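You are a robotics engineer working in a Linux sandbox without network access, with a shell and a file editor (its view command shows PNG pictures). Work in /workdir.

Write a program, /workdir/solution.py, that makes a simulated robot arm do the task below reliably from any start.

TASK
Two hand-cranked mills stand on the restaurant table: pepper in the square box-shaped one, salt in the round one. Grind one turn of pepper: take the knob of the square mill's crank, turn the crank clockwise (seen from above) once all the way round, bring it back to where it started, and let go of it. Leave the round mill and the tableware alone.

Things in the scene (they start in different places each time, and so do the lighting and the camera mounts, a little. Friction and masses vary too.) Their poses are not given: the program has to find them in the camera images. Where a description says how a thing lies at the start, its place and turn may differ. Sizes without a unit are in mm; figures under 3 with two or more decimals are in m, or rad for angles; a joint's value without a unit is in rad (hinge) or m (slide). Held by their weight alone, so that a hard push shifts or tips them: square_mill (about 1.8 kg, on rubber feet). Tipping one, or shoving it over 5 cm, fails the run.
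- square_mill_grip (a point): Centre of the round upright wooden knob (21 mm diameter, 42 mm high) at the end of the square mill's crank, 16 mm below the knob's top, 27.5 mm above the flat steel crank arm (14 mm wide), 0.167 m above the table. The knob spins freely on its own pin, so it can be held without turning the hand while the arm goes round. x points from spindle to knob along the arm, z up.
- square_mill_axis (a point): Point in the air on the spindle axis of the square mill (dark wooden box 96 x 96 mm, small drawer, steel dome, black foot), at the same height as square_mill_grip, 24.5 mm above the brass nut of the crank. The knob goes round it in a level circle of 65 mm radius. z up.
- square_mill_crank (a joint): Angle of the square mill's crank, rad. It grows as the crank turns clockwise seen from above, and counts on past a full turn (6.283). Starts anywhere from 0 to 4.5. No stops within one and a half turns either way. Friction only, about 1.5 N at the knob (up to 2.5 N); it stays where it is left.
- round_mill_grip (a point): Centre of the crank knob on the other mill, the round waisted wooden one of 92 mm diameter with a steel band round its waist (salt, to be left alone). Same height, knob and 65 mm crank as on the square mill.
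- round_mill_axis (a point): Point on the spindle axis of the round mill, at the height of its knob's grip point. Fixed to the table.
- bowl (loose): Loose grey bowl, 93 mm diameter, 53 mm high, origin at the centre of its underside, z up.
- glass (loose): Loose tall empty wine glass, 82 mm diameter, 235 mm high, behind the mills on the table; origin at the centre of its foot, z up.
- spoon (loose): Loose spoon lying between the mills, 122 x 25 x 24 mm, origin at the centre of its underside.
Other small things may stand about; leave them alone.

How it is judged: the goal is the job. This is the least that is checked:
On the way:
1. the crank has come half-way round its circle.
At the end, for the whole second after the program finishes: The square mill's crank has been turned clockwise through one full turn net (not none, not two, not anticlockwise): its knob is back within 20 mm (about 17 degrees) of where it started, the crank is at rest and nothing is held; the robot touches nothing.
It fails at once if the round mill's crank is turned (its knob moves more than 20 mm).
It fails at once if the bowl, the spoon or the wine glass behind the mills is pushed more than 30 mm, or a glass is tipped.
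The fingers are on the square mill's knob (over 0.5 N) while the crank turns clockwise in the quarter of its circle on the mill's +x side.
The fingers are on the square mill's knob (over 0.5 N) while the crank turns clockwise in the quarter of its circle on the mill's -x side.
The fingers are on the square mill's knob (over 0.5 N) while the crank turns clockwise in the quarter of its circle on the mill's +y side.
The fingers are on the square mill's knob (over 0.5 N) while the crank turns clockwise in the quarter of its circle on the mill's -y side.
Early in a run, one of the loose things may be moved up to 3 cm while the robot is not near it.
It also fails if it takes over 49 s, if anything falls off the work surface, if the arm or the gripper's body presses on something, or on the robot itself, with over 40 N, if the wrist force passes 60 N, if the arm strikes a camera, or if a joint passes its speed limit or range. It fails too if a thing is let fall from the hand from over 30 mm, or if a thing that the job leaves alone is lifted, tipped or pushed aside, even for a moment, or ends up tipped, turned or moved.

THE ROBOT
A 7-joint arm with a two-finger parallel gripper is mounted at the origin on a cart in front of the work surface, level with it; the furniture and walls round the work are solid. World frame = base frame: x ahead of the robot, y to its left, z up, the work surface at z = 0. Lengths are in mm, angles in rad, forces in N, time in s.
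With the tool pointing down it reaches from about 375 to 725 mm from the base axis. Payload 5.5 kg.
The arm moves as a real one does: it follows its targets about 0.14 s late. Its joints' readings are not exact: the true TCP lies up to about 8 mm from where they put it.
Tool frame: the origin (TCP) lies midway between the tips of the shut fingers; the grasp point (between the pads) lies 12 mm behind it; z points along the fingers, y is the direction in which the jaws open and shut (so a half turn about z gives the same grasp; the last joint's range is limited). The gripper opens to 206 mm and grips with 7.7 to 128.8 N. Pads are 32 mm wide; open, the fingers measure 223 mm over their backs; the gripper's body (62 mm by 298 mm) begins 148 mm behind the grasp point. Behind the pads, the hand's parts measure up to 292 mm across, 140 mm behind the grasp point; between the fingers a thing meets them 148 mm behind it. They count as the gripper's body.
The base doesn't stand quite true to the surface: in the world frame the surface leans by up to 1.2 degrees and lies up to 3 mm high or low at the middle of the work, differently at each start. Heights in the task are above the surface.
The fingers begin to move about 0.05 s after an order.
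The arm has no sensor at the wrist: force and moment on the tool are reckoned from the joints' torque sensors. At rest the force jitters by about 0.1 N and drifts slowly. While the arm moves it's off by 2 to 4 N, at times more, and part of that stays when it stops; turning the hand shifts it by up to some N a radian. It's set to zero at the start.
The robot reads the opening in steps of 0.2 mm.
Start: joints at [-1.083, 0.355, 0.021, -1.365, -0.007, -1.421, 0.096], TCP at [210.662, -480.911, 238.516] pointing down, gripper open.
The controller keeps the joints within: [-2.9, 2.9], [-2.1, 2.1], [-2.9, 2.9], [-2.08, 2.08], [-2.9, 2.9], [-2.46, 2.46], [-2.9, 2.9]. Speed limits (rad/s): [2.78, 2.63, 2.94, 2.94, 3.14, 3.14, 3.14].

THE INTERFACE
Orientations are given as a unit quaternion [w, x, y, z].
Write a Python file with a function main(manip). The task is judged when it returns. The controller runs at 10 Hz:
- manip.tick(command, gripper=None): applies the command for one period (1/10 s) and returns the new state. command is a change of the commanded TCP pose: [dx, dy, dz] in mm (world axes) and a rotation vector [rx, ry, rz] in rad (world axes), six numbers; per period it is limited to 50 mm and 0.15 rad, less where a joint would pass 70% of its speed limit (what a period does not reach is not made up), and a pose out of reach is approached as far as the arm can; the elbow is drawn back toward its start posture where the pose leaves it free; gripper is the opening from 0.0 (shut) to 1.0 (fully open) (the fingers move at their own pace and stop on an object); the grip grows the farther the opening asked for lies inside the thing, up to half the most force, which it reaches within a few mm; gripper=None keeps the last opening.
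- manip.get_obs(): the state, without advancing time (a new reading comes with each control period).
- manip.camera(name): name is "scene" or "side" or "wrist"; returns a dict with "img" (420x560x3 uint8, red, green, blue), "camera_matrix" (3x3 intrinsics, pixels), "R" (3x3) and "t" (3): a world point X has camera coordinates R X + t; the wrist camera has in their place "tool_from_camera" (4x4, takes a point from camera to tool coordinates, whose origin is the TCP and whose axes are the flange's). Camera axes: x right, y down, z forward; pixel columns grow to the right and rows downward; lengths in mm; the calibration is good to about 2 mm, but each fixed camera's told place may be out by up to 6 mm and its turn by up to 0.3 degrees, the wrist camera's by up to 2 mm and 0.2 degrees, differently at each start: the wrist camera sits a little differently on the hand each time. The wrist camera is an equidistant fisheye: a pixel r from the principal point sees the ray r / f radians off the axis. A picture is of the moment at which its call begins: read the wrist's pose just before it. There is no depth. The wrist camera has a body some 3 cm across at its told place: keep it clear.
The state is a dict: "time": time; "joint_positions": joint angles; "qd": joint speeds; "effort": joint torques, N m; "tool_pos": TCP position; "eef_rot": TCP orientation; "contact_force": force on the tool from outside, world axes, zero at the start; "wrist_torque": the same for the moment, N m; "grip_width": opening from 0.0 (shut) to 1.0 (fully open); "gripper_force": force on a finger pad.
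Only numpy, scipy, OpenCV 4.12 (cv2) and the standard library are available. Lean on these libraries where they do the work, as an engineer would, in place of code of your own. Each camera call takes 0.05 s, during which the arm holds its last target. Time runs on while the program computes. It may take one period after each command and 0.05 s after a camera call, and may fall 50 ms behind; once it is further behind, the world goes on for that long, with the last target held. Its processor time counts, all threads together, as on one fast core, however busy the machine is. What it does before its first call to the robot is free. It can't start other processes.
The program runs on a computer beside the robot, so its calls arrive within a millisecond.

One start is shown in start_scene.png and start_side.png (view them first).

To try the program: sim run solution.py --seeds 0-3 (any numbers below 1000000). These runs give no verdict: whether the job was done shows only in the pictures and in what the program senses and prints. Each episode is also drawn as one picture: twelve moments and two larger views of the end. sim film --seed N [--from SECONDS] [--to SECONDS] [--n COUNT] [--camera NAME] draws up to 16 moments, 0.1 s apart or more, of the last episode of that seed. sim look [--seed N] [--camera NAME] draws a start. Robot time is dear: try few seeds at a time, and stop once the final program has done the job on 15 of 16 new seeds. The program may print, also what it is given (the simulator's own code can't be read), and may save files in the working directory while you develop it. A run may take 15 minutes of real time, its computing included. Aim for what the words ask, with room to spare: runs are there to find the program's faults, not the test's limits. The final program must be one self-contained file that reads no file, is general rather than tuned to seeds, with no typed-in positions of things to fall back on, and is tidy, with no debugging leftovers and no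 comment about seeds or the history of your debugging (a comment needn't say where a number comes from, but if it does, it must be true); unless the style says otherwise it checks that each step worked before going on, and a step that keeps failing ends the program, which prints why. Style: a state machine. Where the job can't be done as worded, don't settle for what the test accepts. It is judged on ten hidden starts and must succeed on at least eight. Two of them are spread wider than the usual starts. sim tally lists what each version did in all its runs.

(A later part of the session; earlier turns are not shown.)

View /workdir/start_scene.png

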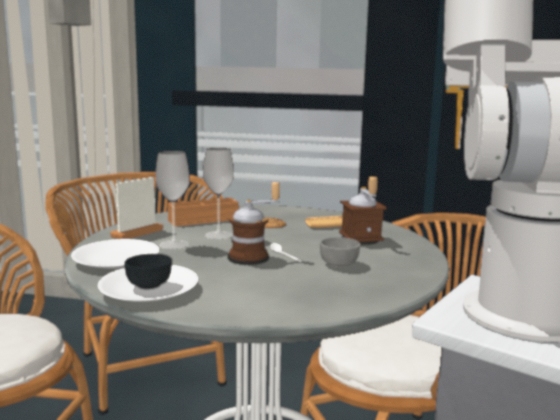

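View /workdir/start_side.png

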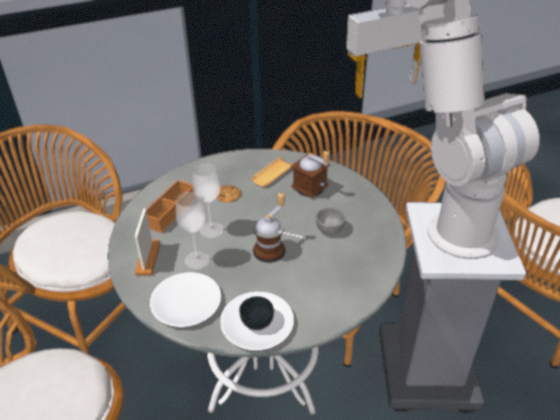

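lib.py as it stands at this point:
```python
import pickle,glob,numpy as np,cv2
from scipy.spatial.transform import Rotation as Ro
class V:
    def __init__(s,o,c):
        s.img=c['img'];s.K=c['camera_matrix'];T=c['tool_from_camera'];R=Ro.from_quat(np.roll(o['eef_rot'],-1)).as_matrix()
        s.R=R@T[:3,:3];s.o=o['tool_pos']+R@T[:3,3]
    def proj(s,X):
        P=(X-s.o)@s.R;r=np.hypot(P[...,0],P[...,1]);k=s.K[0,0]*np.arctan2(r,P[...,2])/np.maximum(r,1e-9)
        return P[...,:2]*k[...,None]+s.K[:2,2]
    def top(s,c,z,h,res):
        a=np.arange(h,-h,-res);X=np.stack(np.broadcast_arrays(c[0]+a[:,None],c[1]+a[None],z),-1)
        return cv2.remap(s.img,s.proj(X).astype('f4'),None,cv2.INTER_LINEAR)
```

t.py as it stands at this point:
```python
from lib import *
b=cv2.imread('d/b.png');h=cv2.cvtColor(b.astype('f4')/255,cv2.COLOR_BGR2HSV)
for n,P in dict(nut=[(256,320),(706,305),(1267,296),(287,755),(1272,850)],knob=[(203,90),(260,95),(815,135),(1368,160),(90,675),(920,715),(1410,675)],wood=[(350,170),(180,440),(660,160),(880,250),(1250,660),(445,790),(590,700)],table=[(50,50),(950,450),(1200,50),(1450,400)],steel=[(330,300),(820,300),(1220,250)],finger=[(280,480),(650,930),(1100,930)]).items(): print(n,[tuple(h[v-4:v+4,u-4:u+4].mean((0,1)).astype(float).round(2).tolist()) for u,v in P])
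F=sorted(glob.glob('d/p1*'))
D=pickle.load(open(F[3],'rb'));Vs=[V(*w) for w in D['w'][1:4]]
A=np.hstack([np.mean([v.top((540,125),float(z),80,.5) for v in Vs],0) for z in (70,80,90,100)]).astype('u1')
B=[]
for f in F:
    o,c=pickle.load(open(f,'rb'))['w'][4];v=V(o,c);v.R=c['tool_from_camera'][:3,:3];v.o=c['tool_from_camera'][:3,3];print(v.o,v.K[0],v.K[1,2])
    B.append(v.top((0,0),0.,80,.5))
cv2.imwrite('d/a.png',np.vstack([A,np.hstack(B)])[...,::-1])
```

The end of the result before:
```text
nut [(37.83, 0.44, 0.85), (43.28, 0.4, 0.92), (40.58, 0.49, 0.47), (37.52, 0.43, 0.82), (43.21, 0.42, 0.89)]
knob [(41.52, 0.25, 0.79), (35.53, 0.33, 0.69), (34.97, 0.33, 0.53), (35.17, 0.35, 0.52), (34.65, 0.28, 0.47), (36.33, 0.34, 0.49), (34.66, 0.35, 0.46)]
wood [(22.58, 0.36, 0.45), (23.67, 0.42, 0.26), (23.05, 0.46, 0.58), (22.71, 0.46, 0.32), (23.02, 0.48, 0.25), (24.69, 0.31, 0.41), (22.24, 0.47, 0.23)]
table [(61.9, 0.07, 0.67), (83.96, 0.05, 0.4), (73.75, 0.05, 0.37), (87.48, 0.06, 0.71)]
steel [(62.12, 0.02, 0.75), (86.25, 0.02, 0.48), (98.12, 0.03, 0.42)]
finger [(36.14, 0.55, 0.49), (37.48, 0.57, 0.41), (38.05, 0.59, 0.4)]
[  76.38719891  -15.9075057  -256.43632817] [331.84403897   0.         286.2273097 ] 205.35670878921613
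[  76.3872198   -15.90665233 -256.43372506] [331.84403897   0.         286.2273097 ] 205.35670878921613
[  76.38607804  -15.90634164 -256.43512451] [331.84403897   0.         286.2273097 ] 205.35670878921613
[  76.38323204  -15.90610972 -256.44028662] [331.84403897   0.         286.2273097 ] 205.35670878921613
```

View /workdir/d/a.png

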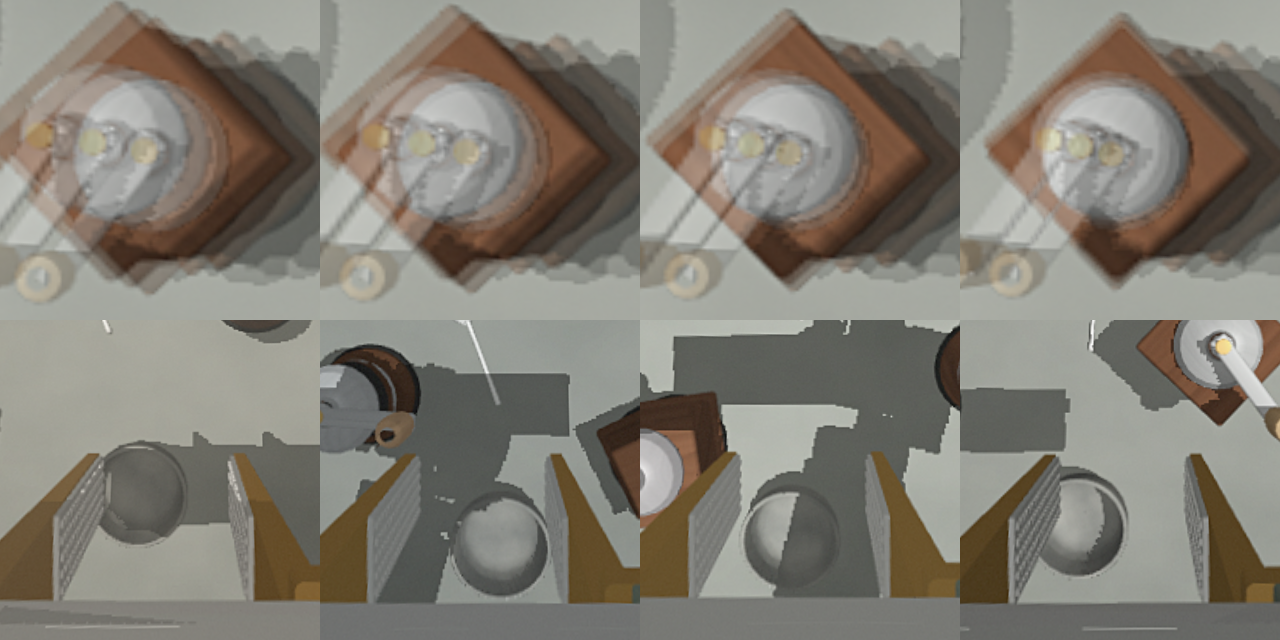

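```bash
cd /workdir; cat > t.py <<'E'
from lib import *
F=sorted(glob.glob('d/p1*'));rows=[]
for f,j in zip(F,(2,3,2,3)):
    im=pickle.load(open(f,'rb'))['w'][j][1]['img'][:290].astype('f4')/255
    h=cv2.cvtColor(im,cv2.COLOR_RGB2HSV);g=im[:210][(h[:210,:,1]<.2)&(h[:210,:,2]>.3)];w=np.median(g/g.mean(1,keepdims=True),0);print(w)
    h=cv2.cvtColor(im/w,cv2.COLOR_RGB2HSV)
    print(np.histogram(h[:210,:,0][h[:210,:,1]>.25],np.arange(0,60,3))[0])
    H=cv2.applyColorMap(np.clip((h[...,0]-10)/40*255,0,255).astype('u1'),cv2.COLORMAP_JET)*(h[...,1:2]>.18)
    S=cv2.applyColorMap(np.clip(h[...,1]/.8*255,0,255).astype('u1'),cv2.COLORMAP_JET)
    rows.append(np.hstack([(im[...,::-1]*255).astype('u1'),H,S]))
cv2.imwrite('d/a.png',np.vstack(rows))
E
python3 t.py
```

View /workdir/d/a.png

```text
[1.0248868 1.0216919 0.9527897]
[  19   17   27   45  109  881 1189  787 3269 2756 3492  209   18    5
    3    5    1    3    0]
[0.9910714 1.0230415 0.9856115]
[   1    1    5   12   57  212 1006  916 1205 2226 2594  242   12   84
    0    0    0    0    0]
[1.        1.0239521 0.9755639]
[   5    8   10   33  112  504 1174  780 1827 4201 3596  546   49   31
    0    0    0    0    0]
[1.0021552 1.021978  0.975    ]
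[   3    4    5   13   48  298 1896  596 1025 1991 2804  305   43   30
   11    2    1    0    0]
```

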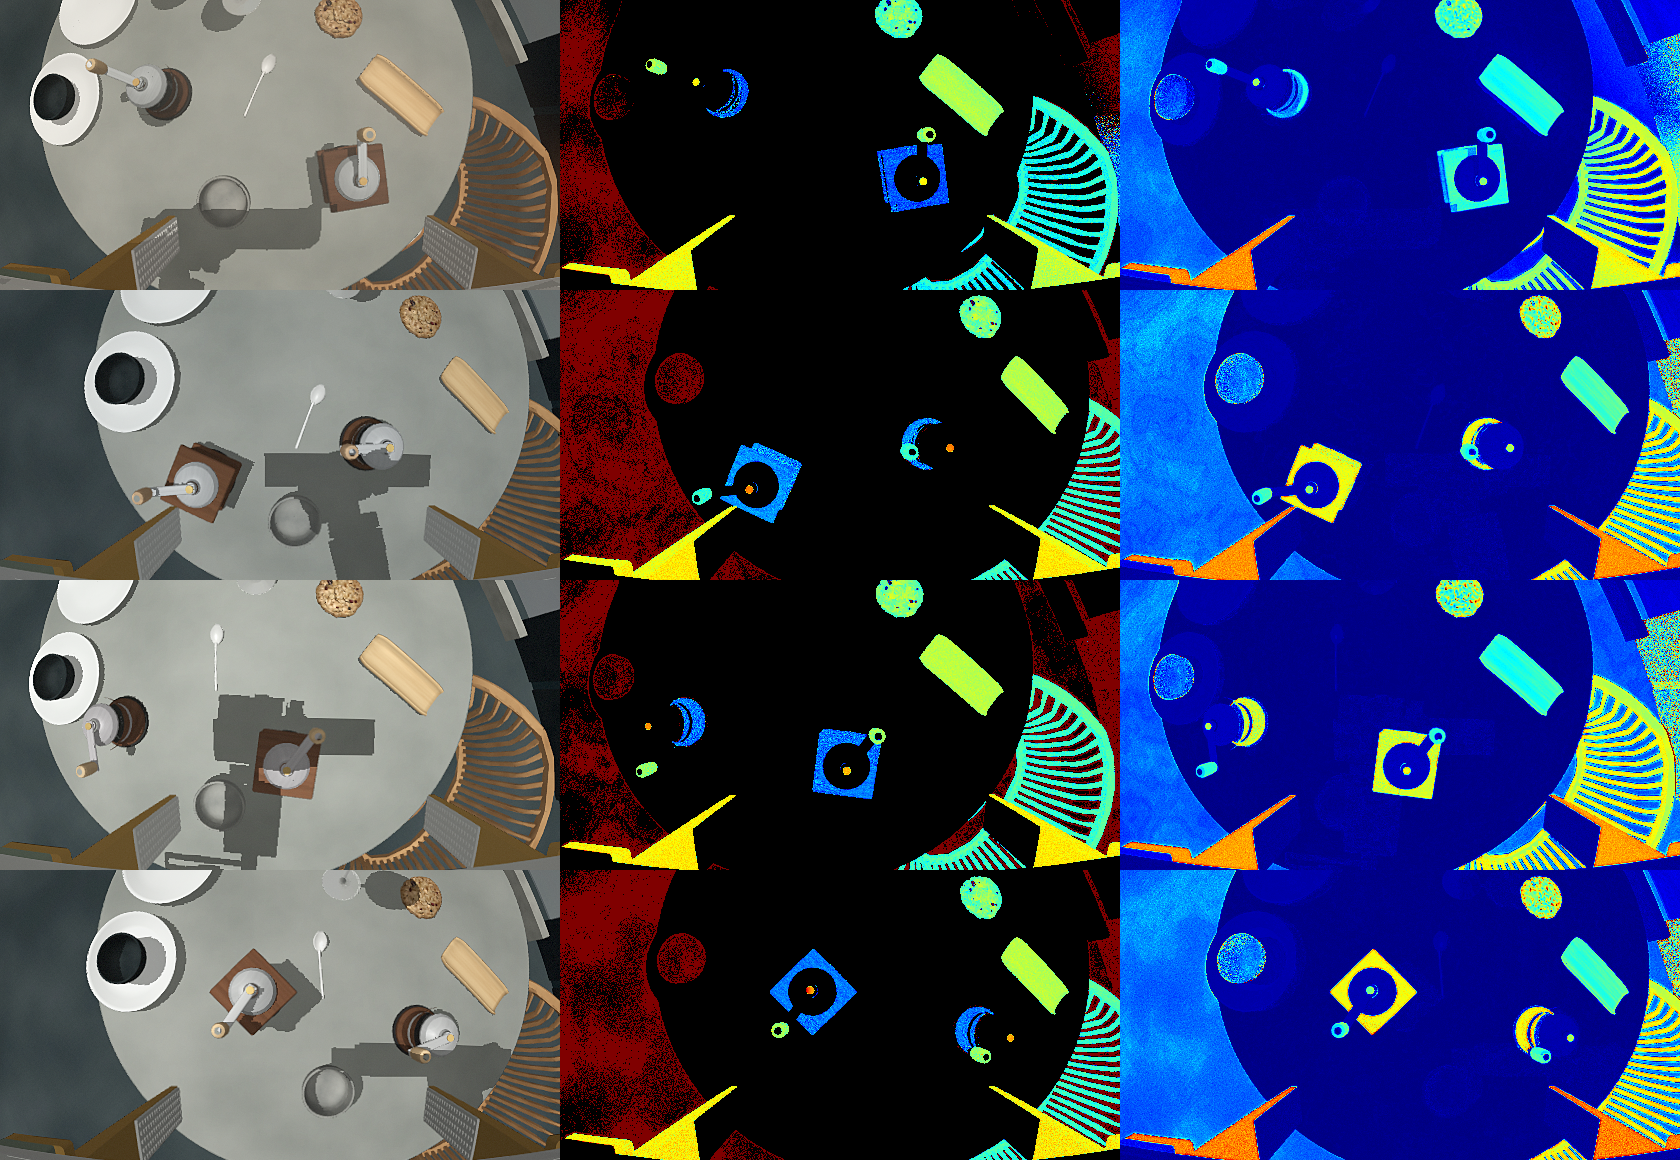

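```bash
cd /workdir; cat > solution.py <<'E'
"""Grind one turn of pepper: turn the square mill's crank once round, clockwise.

State machine:
    SURVEY -> MEASURE -> APPROACH -> GRIP -> TURN -> RELEASE -> MEASURE -> DONE
MEASURE locates the crank with the wrist camera and works out how much of the
turn is left, so it both plans the turn and checks the result. A failed step
is retried by way of its recovery state; one that keeps failing ends the program.

Lengths are in mm, angles in rad, forces in N and times in s.
"""
from enum import Enum, auto

import cv2
import numpy as np
from scipy import ndimage, optimize
from scipy.spatial.transform import Rotation

# The mill. Heights are above the table.
CRANK_RADIUS = 65.0
KNOB_HEIGHT = 167.0
KNOB_DIAMETER = 21.0
KNOB_PROFILE = np.array([(16, 8.5), (9, 10.0), (0, 10.5), (-12, 9.5), (-26, 7.0)])  # (dz, radius)
NUT_HEIGHT = 142.5
NUT_AREA = (45, 220)
LID_HEIGHT = 100.0
LID_HALF_SIDE = 48.0

# The hand. It points straight down, with the jaws opening along the world's y.
HAND_DOWN = Rotation.from_euler("x", np.pi)
FULL_OPENING = 206.0
READY_OPENING = 66.0
PAD_SETBACK = 12.0
FINGER_SIDE_X = 14.0
SQUEEZE = 2.0

# Motion.
PERIOD = 0.1
TRAVEL_SPEED = 260.0
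DESCENT_SPEED = 60.0
YAW_SPEED = 0.7
CRANK_SPEED = 0.75
CRANK_RAMP_TICKS = 8
CLEAR_HEIGHT = 280.0  # fingertips pass over the wine glasses
SURVEY_HEIGHT = 370.0
SURVEY_SWEEPS = (
    ((400, -220), (400, -30), (400, 160)),
    ((500, 240), (520, -30), (500, -300)),
    ((320, -320), (350, -30), (320, 260)),
)
MEASURE_STANDOFF = 90.0  # keeps the whole crank circle in view ahead of the fingers
MEASURE_BASELINE = 80.0

# Checks.
MIN_LID_SCORE = 0.55
MIN_KNOB_SCORE = 0.35
ALIGN_TOLERANCE = 0.5
TURN_TOLERANCE = 0.1
DESCENT_FORCE_LIMIT = 12.0
TURN_FORCE_LIMIT = 20.0
MAX_FAILURES = 3
TIME_LIMIT = 49.0


class StepFailed(Exception):
    """A step's check showed that it did not work."""


def unit(angle):
    """Level unit vector(s) at the given bearing(s)."""
    return np.stack([np.cos(angle), np.sin(angle), np.zeros_like(angle)], axis=-1)


def bearing(vector):
    return np.arctan2(vector[1], vector[0])


def wrap(angle):
    return (angle + np.pi) % (2 * np.pi) - np.pi


def ramp(value, low, high):
    return np.clip((value - low) / (high - low), 0, 1)


def tool_rotation(obs):
    return Rotation.from_quat(np.roll(obs["eef_rot"], -1))


def grid(x, y, z):
    return np.stack(np.broadcast_arrays(x, y, z), axis=-1)


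# ---------------------------------------------------------------- vision

class View:
    """A wrist picture, split into colour classes that can be sampled at world points.

    `yellow` marks brass, pale wood and the fingers, `brown` marks dark wood.
    Both rest on hue and saturation, which shadows barely change.
    """

    def __init__(self, obs, shot):
        mount = np.asarray(shot["tool_from_camera"])
        self.intrinsics = np.asarray(shot["camera_matrix"])
        self.tcp = np.array(obs["tool_pos"])
        self.tool_axes = tool_rotation(obs).as_matrix()
        self.opening = obs["grip_width"] * FULL_OPENING
        self.eye = self.tcp + self.tool_axes @ mount[:3, 3]
        self.axes = self.tool_axes @ mount[:3, :3]

        rgb = shot["img"].astype(np.float32) / 255
        upper = rgb[:len(rgb) // 2:4, ::4].reshape(-1, 3)
        grey = upper[(upper.min(1) > 0.75 * upper.max(1)) & (upper.max(1) > 0.2)]
        if len(grey):
            rgb /= np.median(grey / grey.mean(1, keepdims=True), axis=0)
        hue, saturation, _ = cv2.split(cv2.cvtColor(rgb, cv2.COLOR_RGB2HSV))
        warm = ramp(saturation, 0.12, 0.24) * (hue < 70)
        self.yellow = warm * ramp(hue, 21.5, 25.5)
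        self.brown = warm - self.yellow

    def sample(self, layer, points):
        """Values of a colour layer at world points; zero outside the picture."""
        ray = (points - self.eye) @ self.axes
        off_axis = np.maximum(np.hypot(ray[..., 0], ray[..., 1]), 1e-9)
        scale = self.intrinsics[0, 0] * np.arctan2(off_axis, ray[..., 2]) / off_axis
        column = ray[..., 0] * scale + self.intrinsics[0, 2]
        row = ray[..., 1] * scale + self.intrinsics[1, 2]
        return ndimage.map_coordinates(layer, [row, column], order=1)


def find_nuts(view, centre, half_size):
    """Nut-sized round yellow blobs in a level window at the centre's height."""
    xs = centre[0] + np.arange(-half_size[0], half_size[0])
    ys = centre[1] + np.arange(-half_size[1], half_size[1])
    mask = view.sample(view.yellow, grid(xs[:, None], ys, centre[2])) > 0.5
    mask = cv2.morphologyEx(mask.astype(np.uint8), cv2.MORPH_OPEN, np.ones((3, 3), np.uint8))
    _, _, stats, centroids = cv2.connectedComponentsWithStats(mask)
    return [np.array([xs[0] + row, ys[0] + column, centre[2]])
            for (_, _, width, height, area), (column, row) in zip(stats[1:], centroids[1:])
            if NUT_AREA[0] < area < NUT_AREA[1] and area > 0.5 * max(width, height) ** 2]


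def lid_score(view, nut):
    """How well a brown square lid with a steel dome fits under this nut, up to 1."""
    centre = nut - [0, 0, NUT_HEIGHT - LID_HEIGHT]
    sides = np.radians(np.arange(0, 90, 3))[:, None, None] + np.arange(4)[:, None] * np.pi / 2
    along, across = (LID_HALF_SIDE - np.array([[6, 6, 14, 12], [6, 14, 6, 12]]))[..., None]
    corners = centre + along * unit(sides) + across * unit(sides + np.pi / 2)
    filled = np.sort(view.sample(view.brown, corners).mean(axis=2), axis=1)
    dome = view.sample(view.brown, centre + 22 * unit(np.radians(np.arange(0, 360, 15))))
    return filled[:, 1].max() - dome.mean()  # the crank may hide the emptiest corner


def triangulate(views, points):
    """The point nearest to the sight lines from each view through its point."""
    rays = [point - view.eye for view, point in zip(views, points)]
    across = [np.eye(3) - np.outer(ray, ray) / (ray @ ray) for ray in rays]
    return np.linalg.solve(sum(across), sum(a @ view.eye for a, view in zip(across, views)))


def knob_score(views, knobs, margins):
    """Yellow inside minus yellow outside the outline of each candidate knob, up to 1."""
    normals = unit(np.radians(np.arange(0, 360, 10)))
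    steps = np.multiply.outer(margins, normals)[:, None]
    heights, radii = KNOB_PROFILE.T
    score = 0
    for view in views:
        # Slices of the knob, cast along the sight lines on the level plane through its centre.
        sight = knobs - view.eye
        scale = sight[:, 2:] / (sight[:, 2:] + heights)
        shift = (scale - 1)[..., None] * (sight * [1, 1, 0])[:, None]
        rims = shift[:, :, None] + (scale * radii)[..., None, None] * normals
        outermost = (rims * normals).sum(axis=-1, keepdims=True).argmax(axis=1, keepdims=True)
        outline = knobs[:, None] + np.take_along_axis(rims, outermost, axis=1)[:, 0]
        contrast = view.sample(view.yellow, outline - steps) - view.sample(view.yellow, outline + steps)
        score = score + contrast.mean(axis=(0, 2))
    return score / len(views)


def find_knob(views, candidates):
    """The best of the candidate knob centres, refined in the level plane."""
    best = candidates[knob_score(views, candidates, [2.0, 3.0]).argmax()]
    fit = optimize.minimize(
        lambda shift: -knob_score(views, (best + [*shift, 0])[None], [0.7, 1.4, 2.1])[0],
        np.zeros(2), method="Nelder-Mead",
        options={"initial_simplex": [[0, 0], [1, 0], [0, 1]], "xatol": 0.05, "fatol": 0.01})
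    if -fit.fun < MIN_KNOB_SCORE:
        raise StepFailed(f"the knob is not clearly seen (score {-fit.fun:.2f})")
    return best + [*fit.x, 0]


def find_jaw_centre(view):
    """The point midway between the pads as this camera sees it, calibration error included."""
    depths = np.arange(-45.0, -8.0)[:, None]
    reach = view.opening / 2 + np.arange(-6, 14, 0.1)
    edges = []
    for side in (1, -1):
        points = view.tcp + grid(FINGER_SIDE_X, side * reach, depths) @ view.tool_axes.T
        profile = view.sample(view.yellow, points).mean(axis=0)
        if np.ptp(profile) < 0.5:
            raise StepFailed("the fingers are not clearly seen")
        edges.append(side * reach[ndimage.gaussian_filter1d(profile, 8, order=1).argmax()])
    return view.tcp + view.tool_axes @ [0, np.mean(edges), -PAD_SETBACK]


# ---------------------------------------------------------------- motion

class Arm:
    """Keeps the commanded pose and turns absolute goals into the controller's increments."""

    def __init__(self, manip):
        self.manip = manip
        self.obs = manip.get_obs()
        self.target = self.position
        self.rotation = tool_rotation(self.obs)

    @property
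    def position(self):
        return np.array(self.obs["tool_pos"])

    @property
    def force(self):
        return np.array(self.obs["contact_force"])

    @property
    def opening(self):
        return self.obs["grip_width"] * FULL_OPENING

    @property
    def time_left(self):
        return TIME_LIMIT - self.obs["time"]

    def step(self, target, turn=(0.0, 0.0, 0.0), opening=None):
        gripper = None if opening is None else opening / FULL_OPENING
        self.obs = self.manip.tick(np.r_[target - self.target, turn], gripper)
        self.target = np.array(target)

    def hold(self, ticks, opening=None):
        for _ in range(ticks):
            self.step(self.target, opening=opening)

    def move(self, goal, speed=TRAVEL_SPEED, opening=None, force_limit=np.inf, settle=3):
        """Go smoothly along a straight line to the goal, ending with the hand pointing down."""
        start, rest_force = self.target, self.force
        path = np.asarray(goal, float) - start
        turn = (HAND_DOWN * self.rotation.inv()).as_rotvec()
        self.rotation = HAND_DOWN
        duration = max(np.linalg.norm(path) / speed, np.linalg.norm(turn) / YAW_SPEED)
        shares = (1 - np.cos(np.linspace(0, np.pi, int(duration / PERIOD) + 4))) / 2
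        for before, share in zip(shares, shares[1:]):
            self.step(start + share * path, (share - before) * turn, opening)
            if np.linalg.norm(self.force - rest_force) > force_limit:
                raise StepFailed("the hand met something on its way")
        self.hold(settle)
        if settle and np.linalg.norm(self.position - self.target) > 10:
            self.hold(3)
            self.target, self.rotation = self.position, tool_rotation(self.obs)
            raise StepFailed(f"the arm did not reach {np.round(goal)}")

    def rise(self, height):
        if self.target[2] < height - 1:
            self.move([*self.target[:2], height], settle=0)

    def set_jaws(self, opening):
        """Order an opening and wait until the fingers stand still."""
        self.hold(2, opening)
        for _ in range(20):
            before = self.opening
            self.hold(1)
            if abs(self.opening - before) < 0.3:
                return

    def look(self):
        self.obs = self.manip.get_obs()
        return View(self.obs, self.manip.camera("wrist"))


# ---------------------------------------------------------------- the job

class State(Enum):
    SURVEY = auto()
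    MEASURE = auto()
    APPROACH = auto()
    GRIP = auto()
    TURN = auto()
    RELEASE = auto()
    DONE = auto()


class PepperJob:
    """Each state's method returns the next state or raises StepFailed."""

    def __init__(self, manip):
        self.arm = Arm(manip)
        self.failures = dict.fromkeys(State, 0)
        self.nut = None
        self.knob = None
        self.start_bearing = None
        self.turned = 0.0  # net clockwise angle of the crank so far

    @property
    def remaining(self):
        return 2 * np.pi - self.turned

    def holds_knob(self):
        return abs(self.arm.opening - KNOB_DIAMETER) < 4 and self.arm.obs["gripper_force"] > 1

    def survey(self):
        """Sweep over the table and pick the crank nut that has a square lid under it."""
        self.arm.rise(CLEAR_HEIGHT)
        sightings = []
        for spot in SURVEY_SWEEPS[self.failures[State.SURVEY]]:
            self.arm.move([*spot, SURVEY_HEIGHT], opening=FULL_OPENING)
            view = self.arm.look()
            nuts = find_nuts(view, [*view.eye[:2], NUT_HEIGHT], (220, 260))
            sightings += [(lid_score(view, nut), nut) for nut in nuts]
        score, self.nut = max(sightings, key=lambda sighting: sighting[0], default=(0, None))
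        if score < MIN_LID_SCORE:
            raise StepFailed("no square mill in sight")
        return State.MEASURE

    def measure(self):
        """Locate nut and knob from three places and update the angle turned."""
        views, sightings = [], []
        side = np.copysign(MEASURE_BASELINE, self.arm.target[1] - self.nut[1])
        for offset in (side, 0, -side):
            spot = self.nut[:2] + [-MEASURE_STANDOFF, offset]
            self.arm.move([*spot, CLEAR_HEIGHT], opening=READY_OPENING)
            view = self.arm.look()
            nuts = find_nuts(view, self.nut, (25, 25))
            if nuts:
                views.append(view)
                sightings.append(min(nuts, key=lambda nut: np.linalg.norm(nut - self.nut)))
        if len(views) < 2:
            raise StepFailed("the crank's nut is not clearly seen")
        nut = triangulate(views, sightings)
        if abs(nut[2] - NUT_HEIGHT) > 20:
            raise StepFailed(f"the nut seems to be at the wrong height ({nut[2]:.0f} mm)")
        if np.mean([lid_score(view, nut) for view in views]) < MIN_LID_SCORE:
            raise StepFailed("from close by, this is not the square mill")

        axis = nut + [0, 0, KNOB_HEIGHT - NUT_HEIGHT]
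        knob = find_knob(views, axis + CRANK_RADIUS * unit(np.radians(np.arange(0, 360, 2))))
        if abs(np.linalg.norm(knob - axis) - CRANK_RADIUS) > 4:
            raise StepFailed("the knob found is not at the end of the crank")
        self.nut, self.knob = nut, knob

        if self.start_bearing is None:
            self.start_bearing = bearing(knob - nut)
        self.turned += wrap(self.start_bearing - bearing(knob - nut) - self.turned)
        return State.DONE if abs(self.remaining) < TURN_TOLERANCE else State.APPROACH

    def approach(self):
        """Lower the open jaws round the knob and centre them on it by sight."""
        grasp = self.knob - [0, 0, PAD_SETBACK]
        self.arm.move([*grasp[:2], CLEAR_HEIGHT], settle=0)
        self.arm.move(grasp + [0, 0, 45])
        self.arm.move(grasp, DESCENT_SPEED, force_limit=DESCENT_FORCE_LIMIT)
        nearby = np.arange(-8.0, 9.0, 2.0)
        candidates = self.knob + grid(nearby[:, None], nearby, 0).reshape(-1, 3)
        for _ in range(4):
            view = self.arm.look()
            error = (find_knob([view], candidates) - find_jaw_centre(view))[1]
            if abs(error) < ALIGN_TOLERANCE:
                break
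            self.arm.move(self.arm.target + [0, error, 0], settle=2)
        if abs(error) > 4 * ALIGN_TOLERANCE:
            raise StepFailed(f"the jaws stay {error:.1f} mm off the knob")
        return State.GRIP

    def grip(self):
        self.arm.set_jaws(KNOB_DIAMETER + 6)
        self.arm.set_jaws(KNOB_DIAMETER - SQUEEZE * (1 + self.failures[State.GRIP]))
        if not self.holds_knob():
            raise StepFailed(f"no knob between the jaws (opening {self.arm.opening:.1f} mm)")
        return State.TURN

    def turn(self):
        """Carry the knob round the spindle for the rest of the turn; the hand itself does not turn."""
        arm, angle, turned_before = self.arm, self.remaining, self.turned
        first = bearing(self.knob - self.nut)
        centre = arm.position - CRANK_RADIUS * unit(first)
        trim = arm.target - arm.position
        rest_force = arm.force
        cruise = np.ones(int(abs(angle) / (CRANK_SPEED * PERIOD)) + 1)
        speeds = np.convolve(cruise, np.ones(CRANK_RAMP_TICKS))
        for swept in angle * np.cumsum(speeds) / speeds.sum():
            arm.step(centre + CRANK_RADIUS * unit(first - swept) + trim)
            trim *= 0.8
            self.turned = turned_before + swept
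            if not self.holds_knob():
                raise StepFailed("the knob slipped from the jaws")
            if np.linalg.norm(arm.force - rest_force) > TURN_FORCE_LIMIT:
                raise StepFailed("the crank resists too hard")
        arm.hold(4)
        return State.RELEASE

    def release(self):
        self.arm.set_jaws(READY_OPENING)
        if self.arm.opening < READY_OPENING - 10:
            raise StepFailed("the jaws did not open")
        self.arm.rise(CLEAR_HEIGHT)
        return State.MEASURE

    def run(self):
        # State: (step, state to recover through, time that must be left to begin it).
        table = {
            State.SURVEY: (self.survey, State.SURVEY, 9),
            State.MEASURE: (self.measure, State.MEASURE, 5),
            State.APPROACH: (self.approach, State.RELEASE, 10),
            State.GRIP: (self.grip, State.RELEASE, 5),
            State.TURN: (self.turn, State.RELEASE, 0),
            State.RELEASE: (self.release, State.RELEASE, 0),
        }
        state = State.SURVEY
        while state is not State.DONE:
            step, recovery, time_needed = table[state]
            if self.arm.time_left < time_needed:
                return self.give_up(f"no time left for {state.name}")
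            try:
                state = step()
            except StepFailed as failure:
                print(f"{state.name} failed: {failure}")
                self.failures[state] += 1
                if self.failures[state] == MAX_FAILURES:
                    return self.give_up(f"{state.name} keeps failing: {failure}")
                state = recovery
        print(f"Done: the crank has turned {np.degrees(self.turned):.1f} degrees clockwise.")

    def give_up(self, reason):
        print(f"Stopped after {np.degrees(self.turned):.0f} degrees: {reason}")


def main(manip):
    PepperJob(manip).run()
E
cat > tail.txt <<'E'

import pickle as _p, time as _t
class _Rec:
    def __init__(s,m): s.m=m; s.log=[]; s.w=[]; s.st=''; s.job=None
    def get_obs(s): return s.m.get_obs()
    def tick(s,c,g=None):
        o=s.m.tick(c,g); s.log.append((s.st,s.job.arm.target+c[:3],o)); return o
    def camera(s,n):
        o=s.m.get_obs(); c=s.m.camera(n); s.w.append((o,c,s.st)); return c
def main(manip):
    np.set_printoptions(precision=1,suppress=True)
    r=_Rec(manip); j=r.job=PepperJob(r); G=globals(); ev=[]
    fk,fj,ls=find_knob,find_jaw_centre,lid_score
    def k(v,c): x=fk(v,c); print('  knob',x,[round(float(knob_score([u],x[None],[.7,1.4,2.1])[0]),2) for u in v]); return x
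    def jc(v): x=fj(v); print('  jaw',x,'off %.2f'%(x-v.tcp)[1]); return x
    def l(v,n):
        x=ls(v,n)
        if r.st=='survey': print('  lid',n[:2],round(float(x),2),end='')
        return x
    G.update(find_knob=k,find_jaw_centre=jc,lid_score=l)
    for n in 'survey measure approach grip turn release'.split():
        def w(f=getattr(j,n),n=n):
            r.st=n; x=f(); ev.append((n,j.arm.obs['time'],j.nut,j.knob))
            if n=='survey': print()
            if n=='measure': print(n,'t %.1f'%j.arm.obs['time'],'nut',j.nut,'r %.1f b %.1f'%(np.linalg.norm((j.knob-j.nut)[:2]),np.degrees(bearing(j.knob-j.nut))))
            if n=='grip': print(n,'t %.1f w %.1f f %.1f'%(j.arm.obs['time'],j.arm.opening,j.arm.obs['gripper_force']))
            return x
        setattr(j,n,w)
    try: j.run()
    finally:
        f='d/r_%d.pkl'%_t.time_ns(); print(f); _p.dump(dict(log=r.log,w=r.w,ev=ev),open(f,'wb'))
E
cat > t.py <<'E'
import pickle,glob
from solution import *
np.set_printoptions(precision=1,suppress=True)
for f in sorted(glob.glob('d/p1*')):
    W=pickle.load(open(f,'rb'))['w'];Vs=[View(*w) for w in W[1:4]];S=[]
    for v in Vs:
        N=[(round(float(lid_score(v,n)),2),n) for n in find_nuts(v,[*v.eye[:2],NUT_HEIGHT],(220,400))];print(N)
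        S+=[(v,n) for s,n in N if s>.55]
    nut=triangulate(*zip(*S));ax=nut+[0,0,24.5];k=find_knob(Vs,ax+65*unit(np.radians(np.arange(0,360,2))))
    print('nut',nut,'knob',k,np.linalg.norm(k-ax),knob_score(Vs,k[None],[.7,1.4,2.1]),[(find_jaw_centre(View(*w))-w[0]['tool_pos'])[1].round(2) for w in W[4:]])
E
python3 t.py
```

```text
[(0.0, array([300.5, 146.1, 142.5])), (1.0, array([ 456.1, -193.4,  142.5])), (0.0, array([607.3, 134.9, 142.5]))]
[(0.0, array([300. , 307.3, 142.5])), (1.0, array([ 453.7, -192.5,  142.5])), (0.0, array([604.6, 134.2, 142.5]))]
[(0.0, array([302.1, 467.4, 142.5])), (1.0, array([ 450.9, -191.9,  142.5])), (0.0, array([ 502.3, -320.3,  142.5])), (0.0, array([ 515.9, -322. ,  142.5])), (0.0, array([601.5, 134.6, 142.5]))]
nut [ 453.3 -193.   140.4] knob [ 520.2 -190.7  164.9] 66.9780182871264 [0.5] [np.float64(3.15), np.float64(3.1), np.float64(3.06)]
[(0.0, array([495.5, -70.9, 142.5]))]
[(0.91, array([434. , 218.7, 142.5])), (0.0, array([492.5, -71.2, 142.5]))]
[(0.95, array([431. , 215.9, 142.5])), (0.0, array([489.7, -70.6, 142.5])), (0.0, array([ 504.9, -319.1,  142.5])), (0.0, array([ 518.9, -321.2,  142.5]))]
nut [434.1 212.9 151.4] knob [430.  277.9 175.9] 65.04479824437135 [0.4] [np.float64(1.45), np.float64(1.4), np.float64(1.36)]
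[(0.99, array([443.2, -87.2, 142.5]))]
[(0.98, array([440.2, -85. , 142.5])), (-0.0, array([514.9, 222.8, 142.5]))]
[(0.95, array([437.6, -82.3, 142.5])), (0.0, array([ 507.4, -319.1,  142.5])), (0.0, array([512. , 222. , 142.5])), (0.0, array([ 520.9, -320.6,  142.5]))]
nut [439.2 -84.7 135.5] knob [ 489.4 -124.8  160. ] 64.21744080782966 [0.5] [np.float64(1.65), np.float64(1.6), np.float64(1.56)]
[(0.0, array([ 484.3, -174.6,  142.5])), (0.97, array([547.5, 125.4, 142.5]))]
[(0.0, array([ 481.1, -172. ,  142.5])), (1.0, array([544.3, 125.2, 142.5]))]
[(0.0, array([ 478.1, -168.8,  142.5])), (0.0, array([ 504.4, -319. ,  142.5])), (0.0, array([ 518.3, -321. ,  142.5])), (1.0, array([540.8, 125. , 142.5]))]
nut [544.2 124.9 143.2] knob [490.2 162.9 167.7] 66.01062806198904 [0.5] [np.float64(1.55), np.float64(1.5), np.float64(1.46)]
```

```bash
cd /workdir; python3 - <<'E'
s=open('solution.py').read()
a=s.index('def triangulate');b=s.index('def knob_score')
s=s[:a]+'''def triangulate(views, points):
    """Where the views' sight lines through the points meet, and the camera yaw error that makes them meet."""
    eyes = np.array([view.eye for view in views])
    rays = np.array(points) - eyes
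    rays /= np.linalg.norm(rays, axis=1, keepdims=True)

    def misses(unknowns):
        return np.cross(unknowns[:3] - eyes, Rotation.from_euler("z", unknowns[3]).apply(rays)).ravel()

    fit = optimize.least_squares(misses, [*points[0], 0.0]).x
    return fit[:3], fit[3]


'''+s[b:]
s=s.replace('''        nut = triangulate(views, sightings)
        if abs(nut[2] - NUT_HEIGHT) > 20:
            raise StepFailed(f"the nut seems to be at the wrong height ({nut[2]:.0f} mm)")
''','''        nut, yaw_error = triangulate(views, sightings)
        if abs(nut[2] - NUT_HEIGHT) > 20 or abs(yaw_error) > 0.1:
            raise StepFailed("the sightings of the nut do not agree")
        for view in views:
            view.correct_yaw(yaw_error)
''')
s=s.replace('''    def sample(self''','''    def correct_yaw(self, angle):
        self.axes = Rotation.from_euler("z", angle).as_matrix() @ self.axes

    def sample(self''')
open('solution.py','w').write(s)
E
cat > plot.py <<'E'
import pickle,glob,sys,numpy as np,cv2
n=int(sys.argv[1]);rows=[]
for f in sorted(glob.glob('d/r_*'))[-n:]:
    D=pickle.load(open(f,'rb'));L=[l for l in D['log'] if l[0] in('approach','grip','turn','release')]
    st=np.array([l[0] for l in L]);F=np.array([l[2]['contact_force'] for l in L]);P=np.array([l[2]['tool_pos'] for l in L]);T=np.array([l[1] for l in L]);g=np.array([l[2]['gripper_force'] for l in L])
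    i=np.argmax(st=='grip');F=F-F[i];m=st=='turn'
    A=np.c_[2*T[m][20:,:2],np.ones(m.sum()-20)];c=np.linalg.lstsq(A,(T[m][20:,:2]**2).sum(1),rcond=None)[0][:2]
    d=P[:,:2]-c;r=np.linalg.norm(d,axis=1);u=d/r[:,None];Fr=(F[:,:2]*u).sum(1);Ft=F[:,0]*u[:,1]-F[:,1]*u[:,0]
    im=np.full((300,900,3),255,'u1')
    for y in range(-15,16,5): cv2.line(im,(0,150-y*10),(900,150-y*10),(200,200,200) if y else (0,0,0))
    X=np.linspace(0,899,len(L))
    for k in np.nonzero(st[1:]!=st[:-1])[0]: cv2.line(im,(int(X[k]),0),(int(X[k]),300),(150,150,150))
    for v,col in((Fr,(0,0,255)),(Ft,(0,160,0)),(F[:,2],(255,0,0)),(r-65,(0,0,0)),(g/3,(200,0,200))): cv2.polylines(im,[np.c_[X,150-v*10].astype('i4')],False,col,1,16)
    w=[x for x in D['w'] if x[2]=='approach'][-1][1]['img'][140:290,230:380,::-1]
    rows.append(np.hstack([im,cv2.resize(w,None,fx=2,fy=2)]))
    print(f,'Fr %.1f..%.1f Fz %.1f..%.1f g %.1f..%.1f r %.1f..%.1f'%(Fr[m].min(),Fr[m].max(),F[m,2].min(),F[m,2].max(),g[m].min(),g[m].max(),r[m].min(),r[m].max()))
cv2.imwrite('d/a.png',np.vstack(rows))
E
cat solution.py tail.txt > dev.py; sim run dev.py --seeds 0-2; python3 plot.py 3
```

View /workdir/d/a.png

```text
seed 0: ran (27.55 s)
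  peaks (forces smoothed over 0.04 s; joint_speed as a share of its limit): {'wrist_N': 22.14, 'joint_speed': 0.29}
  printed:
      lid [495.  -71.2] 0.0  lid [ 261.4 -141.4] -0.01  lid [433.3 217.2] 0.95  lid [491.2 -70.8] 0.0  lid [429.7 214. ] 0.94  lid [487.9 -70.1] -0.01
      knob [424.8 275.9 171.9] [0.88, 0.92, 0.87]
    measure t 9.3 nut [429.5 212.1 147.4] r 64.0 b 94.2
      knob [426.6 275.8 171.9] [0.88]
      jaw [424.6 276.7 172.2] off 1.45
      knob [426.6 275.6 171.9] [0.9]
      jaw [423.9 275.2 171.6] off 1.52
    grip t 13.5 w 20.0 f 46.1
    TURN failed: the crank resists too hard
    MEASURE failed: the crank's nut is not clearly seen
    MEASURE failed: the crank's nut is not clearly seen
    MEASURE failed: the crank's nut is not clearly seen
    Stopped after 126 degrees: MEASURE keeps failing: the crank's nut is not clearly seen
    d/r_1799216428263749346.pkl
seed 1: ran (47.15 s)
  peaks (forces smoothed over 0.04 s; joint_speed as a share of its limit): {'wrist_N': 23.57, 'joint_speed': 0.29}
  printed:
      lid [ 455.9 -193.5] 1.0  lid [ 452.7 -192.1] 1.0  lid [602.5 134.1] 0.0  lid [598.5 135.2] 0.0
      knob [ 521.1 -190.7  164. ] [0.86, 0.87, 0.86]
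    measure t 10.1 nut [ 455.9 -194.1  139.5] r 65.3 b 3.0
      knob [ 520.2 -191.8  164. ] [0.9]
      jaw [ 521.1 -188.6  164.5] off 3.00
      knob [ 520.2 -192.   164. ] [0.89]
      jaw [ 521.1 -189.   164. ] off 2.98
      knob [ 520.3 -191.8  164. ] [0.89]
      jaw [ 522.  -194.7  164.3] off 3.00
      knob [ 520.4 -191.7  164. ] [0.86]
      jaw [ 521.9 -193.9  164.1] off 3.05
    APPROACH failed: the jaws stay 2.2 mm off the knob
      knob [ 520.5 -190.5  166.7] [0.79, 0.88, 0.82]
    measure t 19.5 nut [ 455.9 -193.8  142.2] r 64.7 b 3.0
      knob [ 521.2 -191.8  166.7] [0.88]
      jaw [ 520.8 -187.9  167.2] off 3.00
      knob [ 521.1 -191.7  166.7] [0.89]
      jaw [ 519.6 -190.1  165.8] off 3.04
      knob [ 521.1 -191.8  166.7] [0.92]
      jaw [ 521.2 -194.   167.1] off 3.05
      knob [ 521.1 -191.7  166.7] [0.92]
      jaw [ 521.2 -192.8  166.9] off 3.04
    grip t 25.6 w 20.0 f 45.9
    TURN failed: the crank resists too hard
      knob [ 507.9 -242.6  165.6] [0.8, 0.87, 0.56]
    measure t 31.6 nut [ 455.9 -203.6  141.1] r 65.0 b -36.9
      knob [ 507.6 -244.1  165.6] [0.92]
      jaw [ 508.2 -240.   166.1] off 3.05
      knob [ 507.5 -244.1  165.6] [0.94]
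      jaw [ 507.6 -242.7  164.9] off 2.99
      knob [ 507.4 -244.   165.6] [0.91]
      jaw [ 508.5 -245.4  166.1] off 2.99
      knob [ 507.5 -244.   165.6] [0.92]
      jaw [ 508.4 -245.3  166. ] off 3.00
    grip t 37.8 w 20.0 f 47.4
    TURN failed: the crank resists too hard
      knob [ 391.8 -196.1  165.2] [0.91, 0.95, 0.93]
    measure t 45.8 nut [ 455.9 -203.7  140.7] r 64.6 b 173.2
    Stopped after 190 degrees: no time left for APPROACH
    d/r_1799216455691920841.pkl
seed 2: ran (46.3 s)
  peaks (forces smoothed over 0.04 s; joint_speed as a share of its limit): {'wrist_N': 23.88, 'joint_speed': 0.29}
  printed:
      lid [ 483.2 -174.2] 0.0  lid [ 479.1 -171.5] 0.0  lid [542.5 124.5] 1.0  lid [538.4 124.4] 1.0
      knob [487.  161.5 165.9] [0.89, 0.94, 0.92]
    measure t 9.3 nut [540.  124.8 141.4] r 64.4 b 145.3
      knob [487.9 161.7 165.9] [0.96]
      jaw [486.9 162.5 166.3] off 1.45
      knob [487.9 161.8 165.9] [0.96]
      jaw [486.  161.2 165.6] off 1.46
      knob [487.9 161.7 165.9] [0.96]
      jaw [487.2 162.4 166.3] off 1.40
      knob [487.9 161.7 165.9] [0.96]
      jaw [487.3 161.6 166.3] off 1.40
    grip t 14.8 w 20.2 f 48.8
    TURN failed: the crank resists too hard
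      knob [525.6  46.8 165.3] [0.9, 0.84, 0.88]
    measure t 25.1 nut [522.1 111.7 140.8] r 65.0 b -86.9
      knob [526.5  46.6 165.3] [0.96]
      jaw [525.9  48.  165.8] off 1.45
      knob [526.6  46.5 165.3] [0.96]
      jaw [525.3  47.8 165.4] off 1.40
      knob [526.7  46.5 165.3] [0.95]
      jaw [525.3  44.4 165.2] off 1.45
      knob [526.6  46.5 165.3] [0.96]
      jaw [525.4  46.  164.9] off 1.39
    grip t 30.8 w 20.2 f 48.0
    TURN failed: the crank resists too hard
      knob [453.8  98.7 165.8] [0.9, 0.91, 0.88]
    measure t 37.1 nut [516.8 113.  141.3] r 64.6 b -167.3
      knob [454.5  98.7 165.8] [0.96]
      jaw [454.1  99.8 166.3] off 1.45
      knob [454.5  98.8 165.8] [0.96]
      jaw [454.1  99.1 166.4] off 1.45
    grip t 41.4 w 20.2 f 47.7
    Stopped after 360 degrees: no time left for MEASURE
    d/r_1799216460675779018.pkl
seed 0 drawn, picture: /workdir/pics/film_8_0.png
seed 1 drawn, picture: /workdir/pics/film_8_1.png
seed 2 drawn, picture: /workdir/pics/film_8_2.png
3 run
d/r_1799216428263749346.pkl Fr -4.2..11.2 Fz -4.8..15.0 g 46.0..46.6 r 64.2..69.4
d/r_1799216455691920841.pkl Fr -2.8..16.5 Fz -10.5..19.7 g 45.9..47.6 r 63.0..68.0
d/r_1799216460675779018.pkl Fr -5.0..16.2 Fz -9.2..17.9 g 47.5..49.1 r 56.0..79.1
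```

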